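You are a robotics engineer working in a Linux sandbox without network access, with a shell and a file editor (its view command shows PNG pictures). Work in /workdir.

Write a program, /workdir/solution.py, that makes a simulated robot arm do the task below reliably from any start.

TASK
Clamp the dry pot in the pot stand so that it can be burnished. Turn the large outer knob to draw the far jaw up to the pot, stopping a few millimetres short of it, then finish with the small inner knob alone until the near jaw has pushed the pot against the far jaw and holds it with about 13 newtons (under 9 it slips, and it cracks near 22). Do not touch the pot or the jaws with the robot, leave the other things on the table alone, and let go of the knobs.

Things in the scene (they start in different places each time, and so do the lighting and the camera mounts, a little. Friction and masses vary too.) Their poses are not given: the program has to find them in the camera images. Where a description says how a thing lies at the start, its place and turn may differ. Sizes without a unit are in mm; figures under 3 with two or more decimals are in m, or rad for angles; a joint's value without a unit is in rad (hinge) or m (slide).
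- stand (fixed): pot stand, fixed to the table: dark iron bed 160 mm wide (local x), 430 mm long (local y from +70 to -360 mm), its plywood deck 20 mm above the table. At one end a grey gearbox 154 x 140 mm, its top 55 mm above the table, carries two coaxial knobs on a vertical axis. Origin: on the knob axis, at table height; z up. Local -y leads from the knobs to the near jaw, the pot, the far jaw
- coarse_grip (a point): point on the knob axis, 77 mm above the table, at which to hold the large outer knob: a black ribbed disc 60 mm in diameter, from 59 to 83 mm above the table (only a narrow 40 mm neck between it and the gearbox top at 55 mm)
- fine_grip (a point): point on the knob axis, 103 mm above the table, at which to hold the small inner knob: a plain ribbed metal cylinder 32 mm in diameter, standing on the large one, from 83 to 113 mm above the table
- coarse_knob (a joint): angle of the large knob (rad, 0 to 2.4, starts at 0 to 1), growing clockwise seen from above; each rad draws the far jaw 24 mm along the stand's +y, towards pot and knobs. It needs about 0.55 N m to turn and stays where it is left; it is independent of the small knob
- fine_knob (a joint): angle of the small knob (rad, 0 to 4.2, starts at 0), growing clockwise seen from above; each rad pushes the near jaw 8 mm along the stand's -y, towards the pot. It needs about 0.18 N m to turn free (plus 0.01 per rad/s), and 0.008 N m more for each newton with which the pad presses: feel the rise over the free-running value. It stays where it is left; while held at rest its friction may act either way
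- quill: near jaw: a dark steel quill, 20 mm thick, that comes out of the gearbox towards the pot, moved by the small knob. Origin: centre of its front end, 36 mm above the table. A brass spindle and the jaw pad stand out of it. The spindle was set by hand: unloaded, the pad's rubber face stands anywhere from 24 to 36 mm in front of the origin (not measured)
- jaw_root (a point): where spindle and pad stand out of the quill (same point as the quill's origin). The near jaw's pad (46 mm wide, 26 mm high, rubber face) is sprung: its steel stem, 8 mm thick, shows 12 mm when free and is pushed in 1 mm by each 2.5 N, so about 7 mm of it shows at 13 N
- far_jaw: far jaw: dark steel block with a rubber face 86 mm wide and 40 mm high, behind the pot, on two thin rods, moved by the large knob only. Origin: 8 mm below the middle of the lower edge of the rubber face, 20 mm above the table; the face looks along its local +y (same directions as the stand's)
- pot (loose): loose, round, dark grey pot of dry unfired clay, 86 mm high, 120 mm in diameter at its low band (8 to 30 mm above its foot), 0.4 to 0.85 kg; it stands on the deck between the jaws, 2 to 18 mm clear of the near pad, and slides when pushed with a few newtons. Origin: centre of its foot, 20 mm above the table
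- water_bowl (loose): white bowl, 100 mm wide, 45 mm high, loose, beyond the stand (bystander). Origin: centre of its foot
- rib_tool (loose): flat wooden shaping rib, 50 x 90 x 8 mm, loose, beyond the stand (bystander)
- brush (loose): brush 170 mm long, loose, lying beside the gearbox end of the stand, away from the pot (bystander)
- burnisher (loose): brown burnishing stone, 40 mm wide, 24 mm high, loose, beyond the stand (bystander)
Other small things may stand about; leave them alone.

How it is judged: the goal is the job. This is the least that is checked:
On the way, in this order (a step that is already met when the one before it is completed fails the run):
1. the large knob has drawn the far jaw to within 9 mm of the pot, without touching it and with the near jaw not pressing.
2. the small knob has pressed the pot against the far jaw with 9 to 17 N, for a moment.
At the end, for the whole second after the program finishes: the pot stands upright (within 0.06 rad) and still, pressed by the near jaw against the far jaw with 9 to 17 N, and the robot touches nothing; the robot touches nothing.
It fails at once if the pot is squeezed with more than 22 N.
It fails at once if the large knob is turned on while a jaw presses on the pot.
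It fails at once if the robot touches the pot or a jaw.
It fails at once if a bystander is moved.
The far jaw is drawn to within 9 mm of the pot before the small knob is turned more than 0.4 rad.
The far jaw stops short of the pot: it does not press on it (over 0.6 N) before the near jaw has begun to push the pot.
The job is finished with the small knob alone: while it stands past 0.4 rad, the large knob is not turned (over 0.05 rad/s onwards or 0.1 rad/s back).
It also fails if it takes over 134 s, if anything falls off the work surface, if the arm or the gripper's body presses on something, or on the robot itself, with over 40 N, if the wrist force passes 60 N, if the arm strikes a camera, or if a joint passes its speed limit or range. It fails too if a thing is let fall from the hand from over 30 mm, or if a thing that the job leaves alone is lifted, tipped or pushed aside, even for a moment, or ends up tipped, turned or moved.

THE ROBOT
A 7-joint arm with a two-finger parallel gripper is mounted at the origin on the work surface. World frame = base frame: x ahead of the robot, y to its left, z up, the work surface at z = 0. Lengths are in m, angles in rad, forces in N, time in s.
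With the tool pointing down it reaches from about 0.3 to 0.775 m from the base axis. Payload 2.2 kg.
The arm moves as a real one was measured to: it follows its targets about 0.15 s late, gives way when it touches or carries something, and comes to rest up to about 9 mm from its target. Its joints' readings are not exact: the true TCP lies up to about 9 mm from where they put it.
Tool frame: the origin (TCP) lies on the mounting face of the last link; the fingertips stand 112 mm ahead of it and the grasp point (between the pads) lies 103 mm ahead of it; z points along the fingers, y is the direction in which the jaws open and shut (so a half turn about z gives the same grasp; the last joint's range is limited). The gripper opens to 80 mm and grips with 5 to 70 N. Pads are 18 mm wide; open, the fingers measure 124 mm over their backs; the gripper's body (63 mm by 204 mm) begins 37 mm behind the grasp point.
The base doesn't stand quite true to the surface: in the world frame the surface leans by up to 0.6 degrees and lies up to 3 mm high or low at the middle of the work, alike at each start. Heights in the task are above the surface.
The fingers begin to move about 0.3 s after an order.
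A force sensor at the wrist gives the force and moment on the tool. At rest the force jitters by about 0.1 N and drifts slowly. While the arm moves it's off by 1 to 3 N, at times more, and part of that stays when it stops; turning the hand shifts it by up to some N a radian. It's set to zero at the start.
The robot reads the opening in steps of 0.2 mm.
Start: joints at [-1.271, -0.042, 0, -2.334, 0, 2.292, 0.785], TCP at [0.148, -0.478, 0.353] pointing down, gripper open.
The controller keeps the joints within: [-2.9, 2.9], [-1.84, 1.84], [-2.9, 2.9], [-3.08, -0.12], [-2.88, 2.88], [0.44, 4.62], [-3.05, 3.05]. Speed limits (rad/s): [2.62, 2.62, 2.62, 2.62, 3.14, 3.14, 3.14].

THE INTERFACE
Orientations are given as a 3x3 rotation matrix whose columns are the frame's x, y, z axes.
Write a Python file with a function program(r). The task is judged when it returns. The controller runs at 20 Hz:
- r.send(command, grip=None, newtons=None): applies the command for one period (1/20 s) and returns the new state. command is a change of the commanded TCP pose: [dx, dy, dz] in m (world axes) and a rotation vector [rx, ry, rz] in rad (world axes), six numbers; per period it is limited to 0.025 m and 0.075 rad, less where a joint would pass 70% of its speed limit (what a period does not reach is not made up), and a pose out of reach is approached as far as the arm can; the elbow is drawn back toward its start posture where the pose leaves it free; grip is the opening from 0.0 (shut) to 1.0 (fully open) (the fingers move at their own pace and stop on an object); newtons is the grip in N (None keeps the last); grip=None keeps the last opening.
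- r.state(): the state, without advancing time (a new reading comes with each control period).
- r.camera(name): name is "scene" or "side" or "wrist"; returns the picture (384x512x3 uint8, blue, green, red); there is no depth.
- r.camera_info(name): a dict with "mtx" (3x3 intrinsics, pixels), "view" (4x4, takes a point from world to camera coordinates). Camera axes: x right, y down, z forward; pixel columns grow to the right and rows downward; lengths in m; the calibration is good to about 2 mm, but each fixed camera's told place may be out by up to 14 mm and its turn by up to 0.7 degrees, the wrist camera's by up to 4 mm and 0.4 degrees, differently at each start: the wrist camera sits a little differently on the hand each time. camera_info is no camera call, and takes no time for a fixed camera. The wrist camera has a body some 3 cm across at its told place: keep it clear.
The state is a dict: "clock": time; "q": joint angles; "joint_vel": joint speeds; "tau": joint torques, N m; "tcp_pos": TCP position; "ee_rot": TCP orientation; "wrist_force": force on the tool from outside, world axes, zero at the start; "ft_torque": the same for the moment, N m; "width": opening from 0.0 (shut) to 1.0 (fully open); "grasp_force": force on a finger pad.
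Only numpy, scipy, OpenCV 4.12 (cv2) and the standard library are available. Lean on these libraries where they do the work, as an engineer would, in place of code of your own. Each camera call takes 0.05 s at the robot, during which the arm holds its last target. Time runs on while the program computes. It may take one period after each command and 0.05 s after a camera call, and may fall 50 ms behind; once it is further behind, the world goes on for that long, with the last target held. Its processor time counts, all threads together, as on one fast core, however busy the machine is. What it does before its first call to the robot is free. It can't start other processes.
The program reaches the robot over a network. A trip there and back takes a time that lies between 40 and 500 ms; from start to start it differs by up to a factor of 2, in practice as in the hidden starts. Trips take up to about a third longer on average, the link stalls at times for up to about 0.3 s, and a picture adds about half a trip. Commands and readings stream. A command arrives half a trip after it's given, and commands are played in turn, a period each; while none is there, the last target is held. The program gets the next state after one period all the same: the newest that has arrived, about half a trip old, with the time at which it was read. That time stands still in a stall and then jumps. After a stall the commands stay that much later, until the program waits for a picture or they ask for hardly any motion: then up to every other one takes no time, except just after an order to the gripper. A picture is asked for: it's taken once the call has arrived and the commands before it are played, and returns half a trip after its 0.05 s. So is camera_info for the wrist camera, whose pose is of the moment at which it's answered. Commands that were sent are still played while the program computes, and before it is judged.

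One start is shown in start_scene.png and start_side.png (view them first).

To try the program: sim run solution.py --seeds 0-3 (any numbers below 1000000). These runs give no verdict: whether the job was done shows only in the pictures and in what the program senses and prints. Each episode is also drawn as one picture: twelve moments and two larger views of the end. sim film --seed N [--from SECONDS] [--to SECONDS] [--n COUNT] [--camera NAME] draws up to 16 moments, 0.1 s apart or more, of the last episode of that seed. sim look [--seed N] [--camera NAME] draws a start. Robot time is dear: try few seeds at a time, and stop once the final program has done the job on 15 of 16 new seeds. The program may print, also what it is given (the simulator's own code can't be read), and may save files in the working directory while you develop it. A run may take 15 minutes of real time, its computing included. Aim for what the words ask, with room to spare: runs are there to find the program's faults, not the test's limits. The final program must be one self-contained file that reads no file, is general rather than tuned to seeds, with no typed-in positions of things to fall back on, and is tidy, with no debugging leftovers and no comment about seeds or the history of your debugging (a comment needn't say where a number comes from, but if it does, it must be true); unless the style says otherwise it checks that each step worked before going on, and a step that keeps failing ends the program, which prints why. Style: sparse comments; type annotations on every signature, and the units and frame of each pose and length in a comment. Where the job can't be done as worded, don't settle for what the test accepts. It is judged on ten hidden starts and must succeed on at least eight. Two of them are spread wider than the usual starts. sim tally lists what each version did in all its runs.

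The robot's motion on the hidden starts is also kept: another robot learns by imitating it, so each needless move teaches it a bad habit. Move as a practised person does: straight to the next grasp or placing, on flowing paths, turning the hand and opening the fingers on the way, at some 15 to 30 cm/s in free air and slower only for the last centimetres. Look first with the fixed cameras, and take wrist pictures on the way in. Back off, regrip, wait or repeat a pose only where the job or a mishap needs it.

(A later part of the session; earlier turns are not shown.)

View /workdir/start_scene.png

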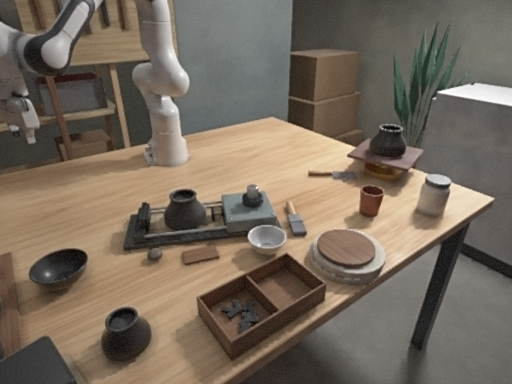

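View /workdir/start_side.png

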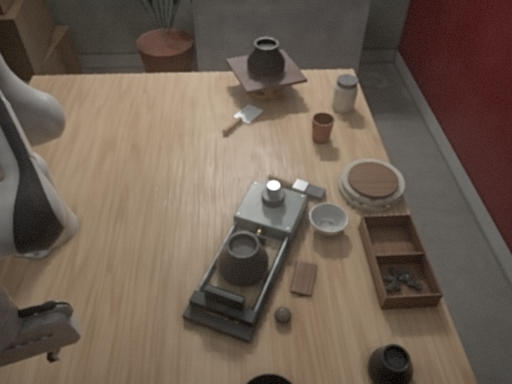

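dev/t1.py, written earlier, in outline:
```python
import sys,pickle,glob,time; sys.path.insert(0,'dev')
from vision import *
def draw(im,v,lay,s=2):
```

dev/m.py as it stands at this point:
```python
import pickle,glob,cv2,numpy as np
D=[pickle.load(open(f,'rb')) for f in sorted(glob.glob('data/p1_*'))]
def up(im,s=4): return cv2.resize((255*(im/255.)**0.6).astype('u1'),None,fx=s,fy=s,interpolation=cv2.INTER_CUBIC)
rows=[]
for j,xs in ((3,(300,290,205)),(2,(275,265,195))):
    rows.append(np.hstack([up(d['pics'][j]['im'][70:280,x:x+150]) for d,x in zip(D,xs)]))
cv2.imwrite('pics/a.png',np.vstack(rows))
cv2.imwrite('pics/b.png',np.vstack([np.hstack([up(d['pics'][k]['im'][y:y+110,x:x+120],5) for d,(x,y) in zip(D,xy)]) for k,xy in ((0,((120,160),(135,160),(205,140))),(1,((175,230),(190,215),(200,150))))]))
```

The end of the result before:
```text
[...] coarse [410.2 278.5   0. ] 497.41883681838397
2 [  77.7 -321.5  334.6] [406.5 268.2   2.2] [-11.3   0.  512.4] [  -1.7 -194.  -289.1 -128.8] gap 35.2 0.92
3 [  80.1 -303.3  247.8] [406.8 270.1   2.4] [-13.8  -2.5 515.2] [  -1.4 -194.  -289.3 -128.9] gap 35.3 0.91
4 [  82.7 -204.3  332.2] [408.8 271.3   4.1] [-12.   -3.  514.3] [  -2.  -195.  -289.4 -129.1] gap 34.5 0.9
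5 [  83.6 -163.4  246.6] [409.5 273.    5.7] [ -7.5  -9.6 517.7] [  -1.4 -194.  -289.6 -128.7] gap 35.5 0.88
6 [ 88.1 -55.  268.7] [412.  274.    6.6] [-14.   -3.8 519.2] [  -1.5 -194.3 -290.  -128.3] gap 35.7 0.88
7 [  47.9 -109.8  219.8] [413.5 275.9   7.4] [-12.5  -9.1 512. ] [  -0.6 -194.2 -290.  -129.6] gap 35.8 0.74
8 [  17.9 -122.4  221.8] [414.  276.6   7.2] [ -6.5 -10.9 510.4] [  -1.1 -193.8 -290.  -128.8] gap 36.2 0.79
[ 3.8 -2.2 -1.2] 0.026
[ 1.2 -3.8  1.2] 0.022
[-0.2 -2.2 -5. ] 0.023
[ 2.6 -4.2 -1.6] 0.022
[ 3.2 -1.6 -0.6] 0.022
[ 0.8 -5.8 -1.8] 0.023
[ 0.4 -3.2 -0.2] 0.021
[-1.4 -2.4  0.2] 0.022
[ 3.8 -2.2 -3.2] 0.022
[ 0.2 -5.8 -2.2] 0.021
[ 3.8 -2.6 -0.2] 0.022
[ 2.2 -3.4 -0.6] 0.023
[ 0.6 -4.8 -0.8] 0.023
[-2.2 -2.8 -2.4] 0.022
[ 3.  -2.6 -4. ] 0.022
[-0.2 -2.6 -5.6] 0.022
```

```bash
cd /workdir; sim run dev/run_e1.py --seeds 0-1
```

```text
seed 0: ran (61.43 s, 0.62 s of it while the program computed)
  peaks (forces smoothed over 0.04 s; joint_speed as a share of its limit): {'wrist_N': 12.32, 'joint_speed': 0.41}
  printed:
    mount [ 3.2 -4.  -0.6]
    survey [449.7  60.6   4. ] [   2.5 -192.5 -285.1 -126.2] 32.62241999482637 0.9246088193456614
    knobs [459.5  62.   95.7] 0.800498753117207 [-4.5 -2.1 -0.9]
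    knobs [454.9  63.6  97.4] 0.9191616766467066 [-1.3  0.7 -0.4]
    knobs [455.8  65.5  97.2] 0.9354838709677419 [ 2.9  0.7 -2.4]
    rest [-0.8  0.9  2.9]
    touch at [   1.5    0.1   75.1 1000. ] 6.3355878404959505
    width 58.86012422360249 [-1.9 -3.1  0.5]
    coarse 1.1717674997844323 1.119801433828548
    after [   2.6 -192.6 -257.7 -126.1] 0.8847305389221557 5.040882547751979
    fine plan 2.152919699486561
    width 31.406708074534162 [ 0.3 -1.3 -1.7]
    fine 1.2262925780118317
    fine 1.8759350990462544
    fine 2.144756457133139
    key 57883820
seed 1: ran (56.53 s, 0.59 s of it while the program computed)
  peaks (forces smoothed over 0.04 s; joint_speed as a share of its limit): {'wrist_N': 15.29, 'joint_speed': 0.4}
  printed:
    mount [ 3.2 -0.2 -1.2]
    survey [411.1 269.3   4.7] [  -1.8 -194.2 -289.2 -128.9] 34.980168692868574 0.901689708141321
    knobs [418.6 274.3  97.8] 0.8446115288220551 [-3.2 -5.  -1.4]
    knobs [413.2 274.1  99.4] 0.9077380952380952 [-1.   0.9 -0.1]
    knobs [413.8 277.1  99.8] 0.9243243243243243 [ 4.7  1.3 -2.9]
    rest [-0.  -0.5  4.6]
    touch at [   0.8   -0.1   74.7 1000. ] 5.554580840380113
    width 58.86012422360249 [-1.  -2.1  1.4]
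    coarse 1.2700070288695238 1.2322050256135473
    after [  -1.6 -194.1 -259.4 -128.8] 0.9085631349782293 5.31910436436045
    fine plan 1.9884871736162804
    width 31.406708074534162 [-0.3 -1.2 -0.4]
    fine 1.061530856076982
    fine 1.7115733292602453
    fine 1.9799354788774481
    key 64832878
seed 0 drawn, picture: /workdir/pics/film_13_0.png
seed 1 drawn, picture: /workdir/pics/film_13_1.png
2 run
```

```bash
cd /workdir; cat > dev/plot.py <<'E'
import numpy as np,cv2
def plot(series,W=1500,H=190,marks=()):
    out=[]
    for name,x,ys in series:
        im=np.full((H,W,3),255,'u1');x=np.array(x);ys=np.array(ys).reshape(len(x),-1);lo,hi=ys.min(),ys.max()+1e-9
        X=lambda t:50+(t-x.min())/(np.ptp(x))*(W-60);Y=lambda y:H-15-(y-lo)/(hi-lo)*(H-30)
        for g in np.linspace(lo,hi,5): cv2.line(im,(50,int(Y(g))),(W,int(Y(g))),(220,)*3);cv2.putText(im,'%.3g'%g,(0,int(Y(g))),0,.35,(0,0,0))
        for g in np.linspace(x.min(),x.max(),11): cv2.putText(im,'%.3g'%g,(int(X(g))-10,H-2),0,.35,(0,0,0))
        for t,s in marks: cv2.line(im,(int(X(t)),0),(int(X(t)),H),(200,)*3);cv2.putText(im,s,(int(X(t)),22),0,.35,(0,0,0))
        for k in range(ys.shape[1]): cv2.polylines(im,[np.c_[X(x),Y(ys[:,k])].astype('i4')],False,[(0,0,220),(0,150,0),(220,0,0),(0,0,0)][k%4],1,16)
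        cv2.putText(im,name,(55,10),0,.45,(0,0,0));out.append(im)
    return np.vstack(out)
E
cat > dev/m.py <<'E'
import sys;sys.path.insert(0,'dev')
from plot import *
import pickle,glob
D=[pickle.load(open(f,'rb')) for f in sorted(glob.glob('data/e1_*'))]
d=D[0];L=d['log'];g=lambda k:np.array([l[k] for l in L]);t=g('clock')
marks=[(L[i]['clock'],L[i]['tag']) for i in range(1,len(L)) if L[i]['tag']!=L[i-1]['tag']]
cp=d['s0']['tcp_pos']+np.cumsum(g('cmd')[:,:3],0);gp=g('tcp_pos')+.103*g('ee_rot')[:,:,2]
cv2.imwrite('pics/a.png',plot([('F',t,g('wrist_force')),('Mz',t,g('ft_torque')[:,2]),('Mxy',t,g('ft_torque')[:,:2]),('tilt',t,g('ee_rot')[:,:2,2]),('gp-knob',t,np.clip(gp-gp[[l['tag']=='grip' for l in L]][-1],-.01,.03)),('q7,q3',t,g('q')[:,[6,2]]),('w',t,np.c_[g('width')*80,g('grasp_force')])],marks=marks))
S=[]
for d in D:
    L=[l for l in d['log'] if l['tag'] in('fine',)];g=lambda k:np.array([l[k] for l in L]);a=-np.unwrap(np.arctan2(g('ee_rot')[:,1,0],g('ee_rot')[:,0,0]));a-=a[0]
    S+=[('Mz',a,np.clip(g('ft_torque')[:,2],.1,1)),('tau7',a,g('tau')[:,6])]
cv2.imwrite('pics/b.png',plot(S,H=250))
o=[]
for d in D:
    P=[p['im'] for p in d['pics'] if p['tag'] in('stem0','fine','grip','coarse') and p['name']=='wrist'];o+=P[:6]
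cv2.imwrite('pics/c.png',np.vstack([np.hstack(o[i:i+3]) for i in range(0,12,3)]))
E
python3 dev/m.py
```

View /workdir/pics/a.png

View /workdir/pics/b.png

View /workdir/pics/c.png

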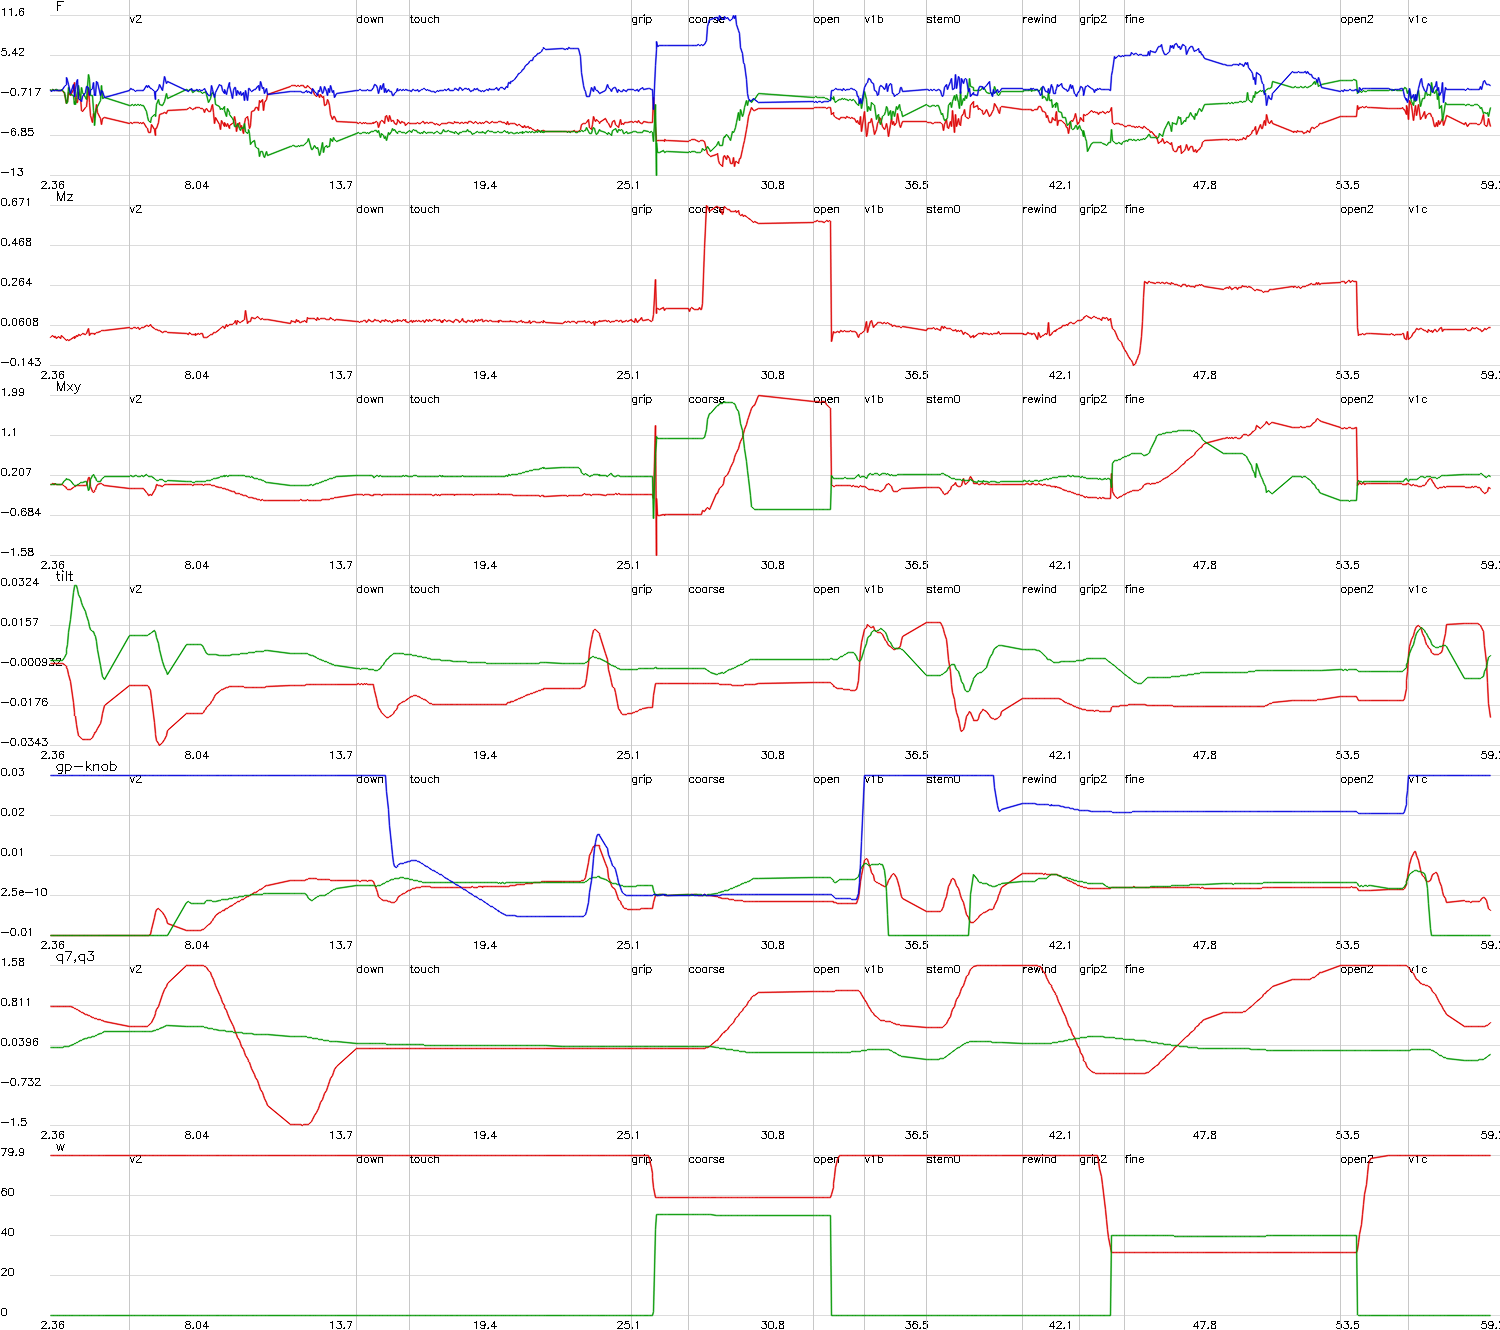

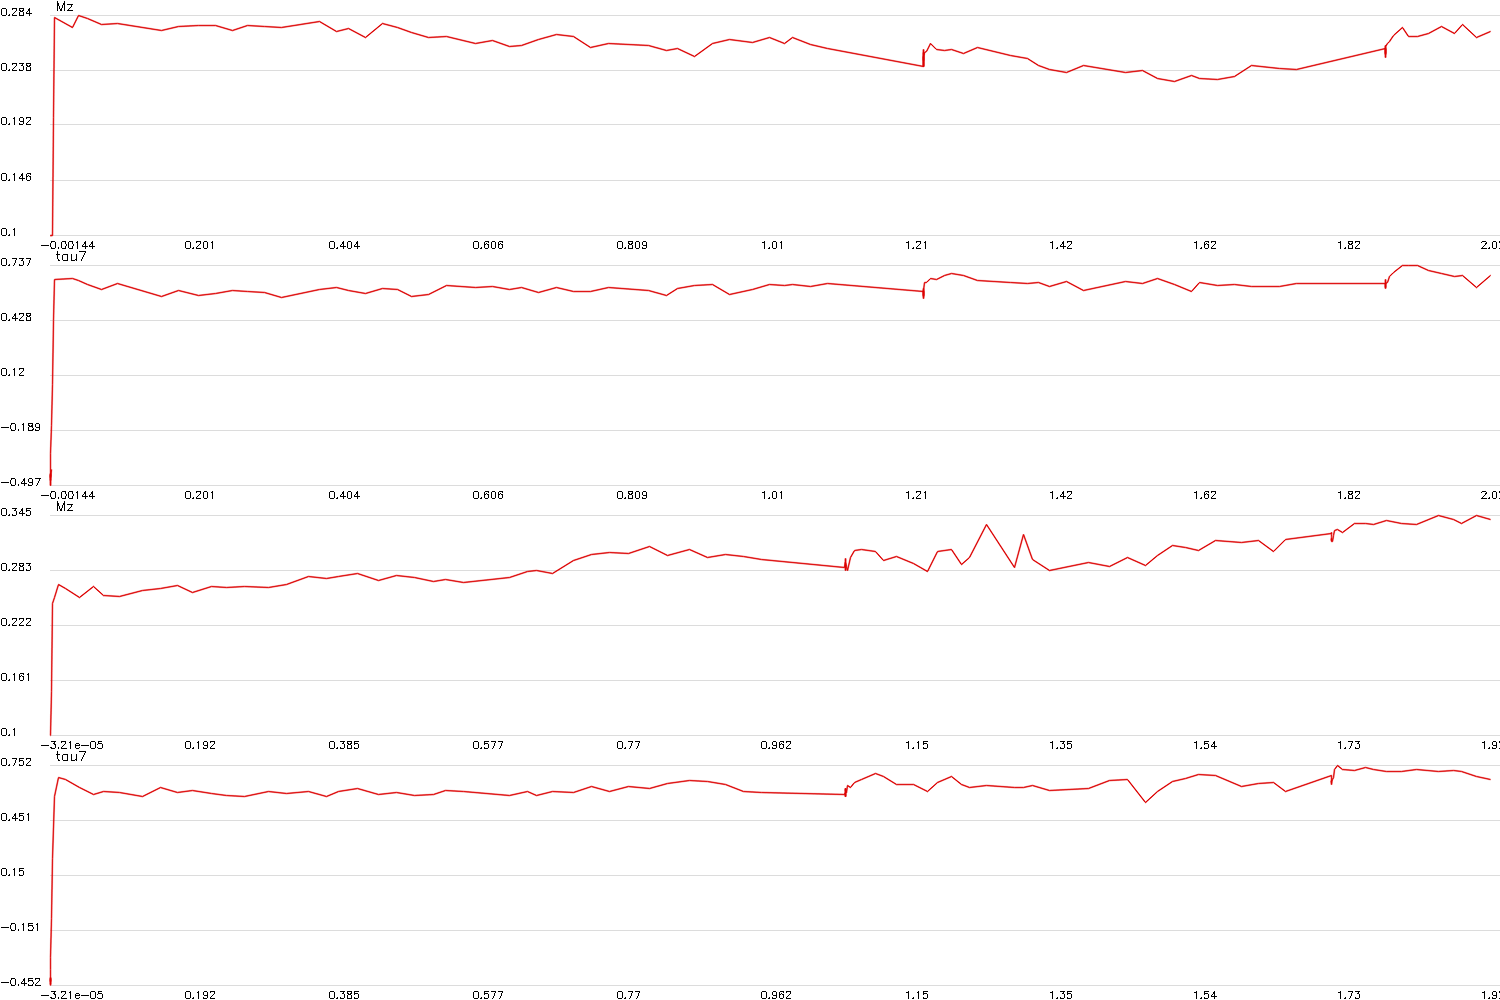

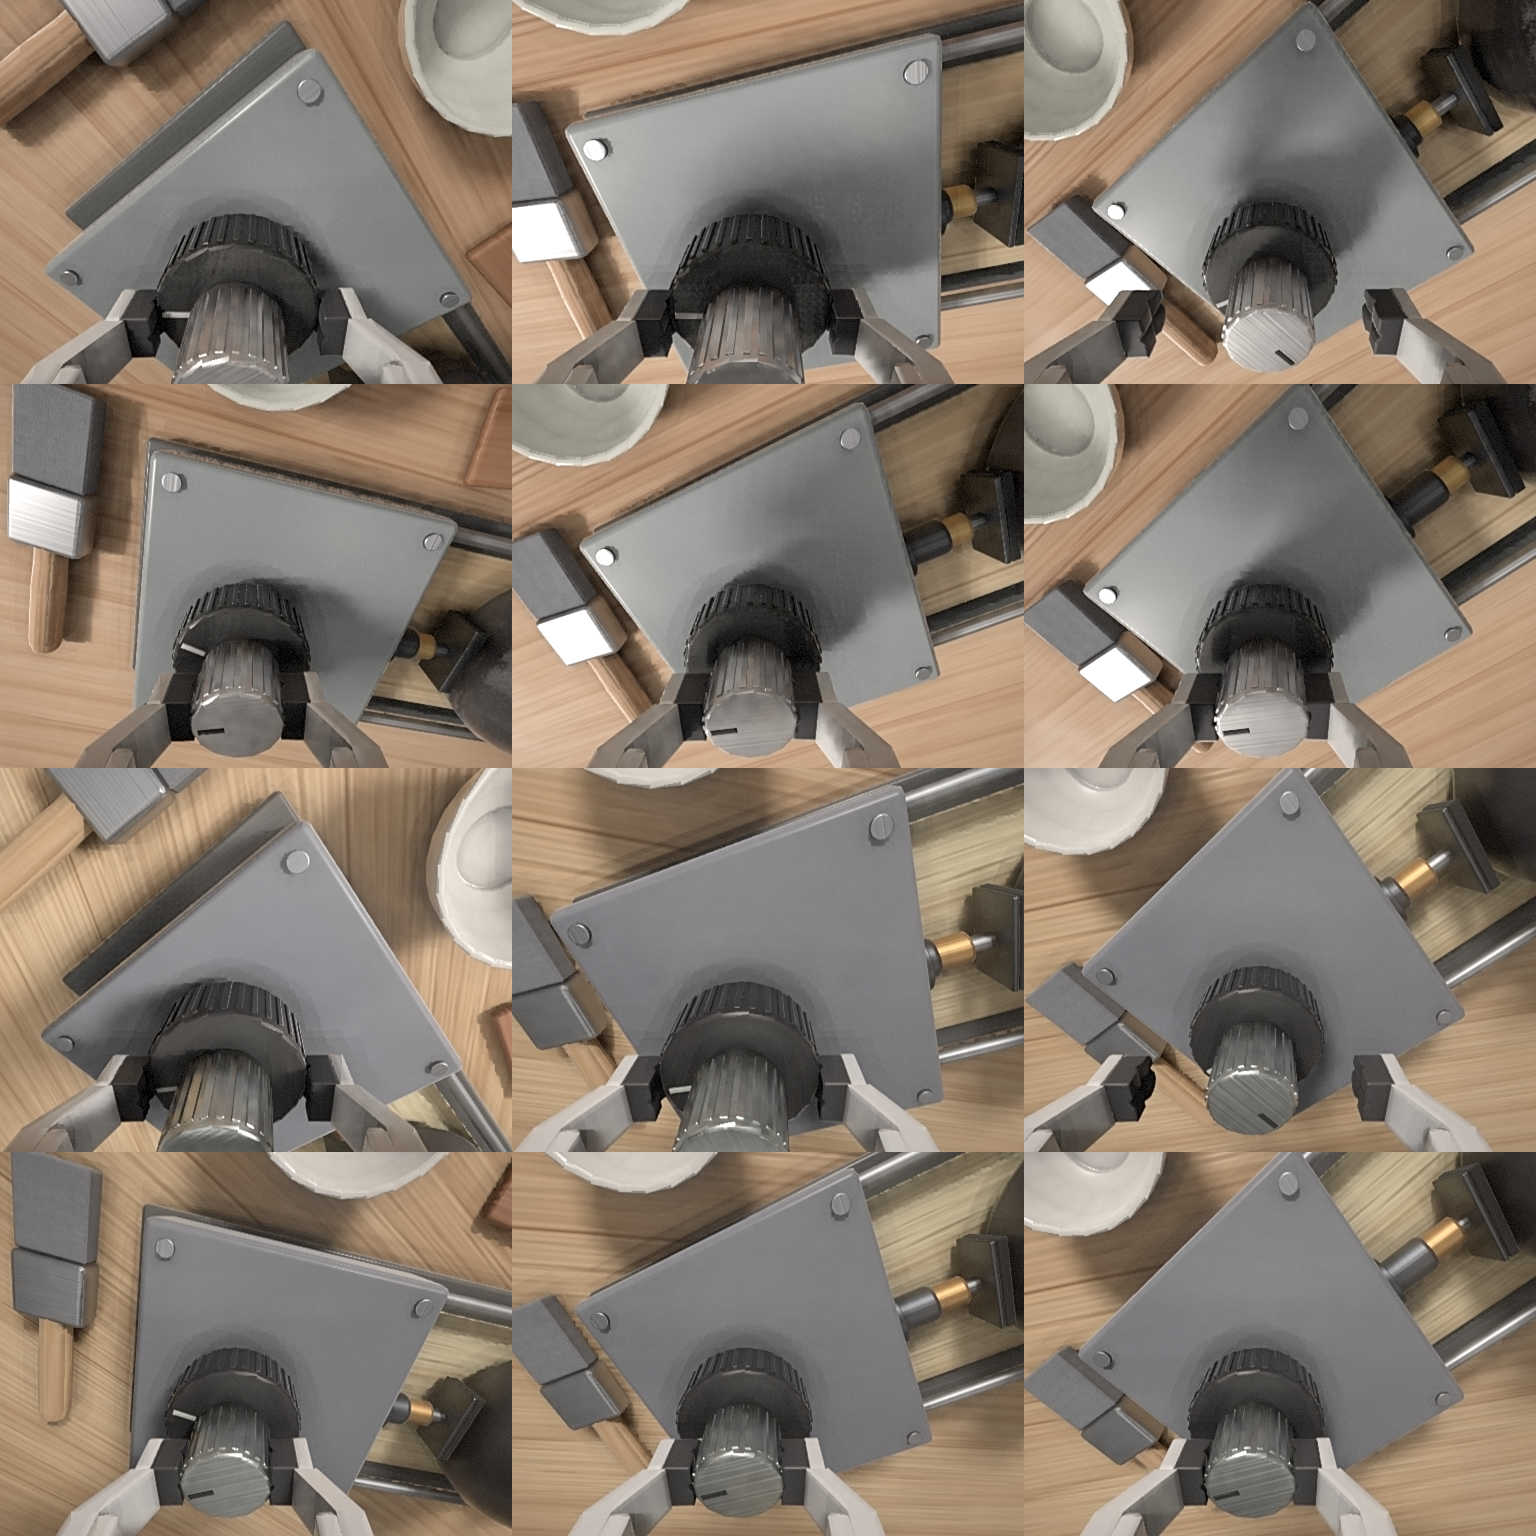

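```bash
cd /workdir; cat > dev/m.py <<'E'
import sys;sys.path.insert(0,'dev')
from t1 import *
D=[pickle.load(open(f,'rb')) for f in sorted(glob.glob('data/e1_*'))]
def tool(s): T=np.eye(4);T[:3,:3]=s['ee_rot'];T[:3,3]=s['tcp_pos'];return T
rows=[]
for d,lay in zip(D,([2.5,-192.5,-258,-126],[-1.8,-194,-259.4,-129])):
    lay=np.array(lay)*MM;P=d['pics'];K=d['infos']['wrist']['mtx'];told=np.linalg.inv(d['infos']['wrist']['view']@tool(P[2]['st']))
    M=true_mount([P[2]['im'],P[3]['im']],K,told);W=find_stand([(p['im'],d['infos'][p['name']]) for p in P[:2]])
    cam=lambda p:tool(p['st'])@M
    v,_,_=survey(View(tones(P[3]['im']),K,np.linalg.inv(cam(P[3]))@W,FINGERS));W=cam(P[3])@v.stand
    v,_=sight_knobs(View(tones(P[6]['im']),K,np.linalg.inv(cam(P[6]))@W,FINGERS),lay);W=cam(P[6])@v.stand
    row=[]
    for p in P[7:]:
        if p['name']!='wrist': continue
        v=View(tones(p['im']),K,np.linalg.inv(cam(p))@W,((0,268,512,116),))
        k0=(M@v.stand@[0,0,.09,1])[:3]
        v,_,ok=fit_stand(v,lay,(14,9,5,3,2),(0,));print(p['tag'],k0*1e3,(M@v.stand@[0,0,.09,1])[:3]*1e3,np.linalg.inv(v.stand)[:3,3]*1e3,ok)
        if p['tag'] in('stem0','fine') or p is P[-1]:
            Y,X=np.meshgrid(np.arange(-85,-165,-.2),np.arange(35,-40,-.2));u=project(K,v.stand,np.stack([X,Y,0*X+36],-1)*MM).astype('f4')
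            o=cv2.remap((255*(p['im']/255.)**.6).astype('u1'),u,None,cv2.INTER_CUBIC);o[-8:,25::50]=255;row.append(o)
    rows.append(np.hstack([row[0]]+row[2:]))
cv2.imwrite('pics/a.png',np.vstack(rows))
E
python3 dev/m.py
```

View /workdir/pics/a.png

```text
touch [-1.2 -1.2 88.2] [ 0.3 -2.  88.3] [ 60.   62.4 157.7] 0.8932038834951457
grip [ 3.4 -0.2 93.6] [ 4.8 -1.  93.9] [ 56.6  59.4 163.2] 0.8842592592592593
coarse [ 3.6  0.7 93.8] [ 4.5  0.6 93.7] [ 79.4 -23.4 162.6] 0.9320987654320988
v1b [  14.9 -236.9  216. ] [  10.1 -237.6  219. ] [  73.  -242.6  291.6] 0.9361233480176211
stem0 [ -2.3   2.4 116.5] [ -0.1   2.4 116.3] [ 66.6 -57.6 184.7] 0.8524590163934426
fine [  0.4  -0.1 114.6] [  1.   -0.7 113.8] [ 86.5  11.9 182. ] 0.923728813559322
fine [  0.3   0.1 114.6] [  1.8  -0.4 114. ] [ 75.6 -40.8 182.8] 0.8426666666666667
fine [  0.2   0.1 114.6] [  1.9   0.3 114.4] [ 63.  -57.5 183.5] 0.7320872274143302
open2 [ -0.2  -1.6 114. ] [  1.8  -1.3 113.8] [ 61.  -59.8 183. ] 0.7515337423312883
v1c [   9.7 -238.6  216. ] [   4.2 -240.1  218.8] [  75.4 -246.1  291.7] 0.9395973154362416
v1c [  19.1 -130.1  183.5] [  17.6 -129.1  185. ] [  76.  -133.3  253.4] 0.9089108910891089
touch [-0.5 -1.  87.8] [ 1.1 -2.  88.7] [ 62.6  59.6 158.5] 0.8731707317073171
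grip [ 2.3  0.5 94.5] [ 3.7 -0.4 95.4] [ 60.   58.5 165.1] 0.8685446009389671
coarse [ 2.9  0.6 94.6] [ 3.6  0.4 95.4] [ 76.6 -35.9 164.2] 0.9189944134078212
v1b [  12.7 -238.2  214.8] [   7.5 -238.6  218.3] [  77.  -247.   291.6] 0.9690265486725663
stem0 [ -0.3  -0.3 116.5] [  1.7  -0.1 116.6] [ 61.  -63.2 184.6] 0.6282722513089005
fine [  1.4   0.4 115.9] [  2.6  -0.  115.6] [ 85.6   8.  184.5] 0.8316831683168316
fine [  1.5  -0.1 116. ] [  2.7  -0.3 116.4] [ 73.8 -44.7 185. ] 0.8157894736842105
fine [  1.2  -0.3 115.9] [  3.2  -0.2 116. ] [ 59.7 -60.9 185.1] 0.7363636363636363
open2 [  0.4  -1.4 115.1] [  2.1  -1.3 115.3] [ 58.5 -64.  184.1] 0.6961038961038961
v1c [   7.  -240.9  213.7] [   1.2 -242.1  217.3] [  78.9 -251.6  291.2] 0.9511111111111111
v1c [  13.4 -127.6  182.9] [  11.7 -126.2  185.2] [  80.7 -136.9  252.3] 0.9154929577464789
```

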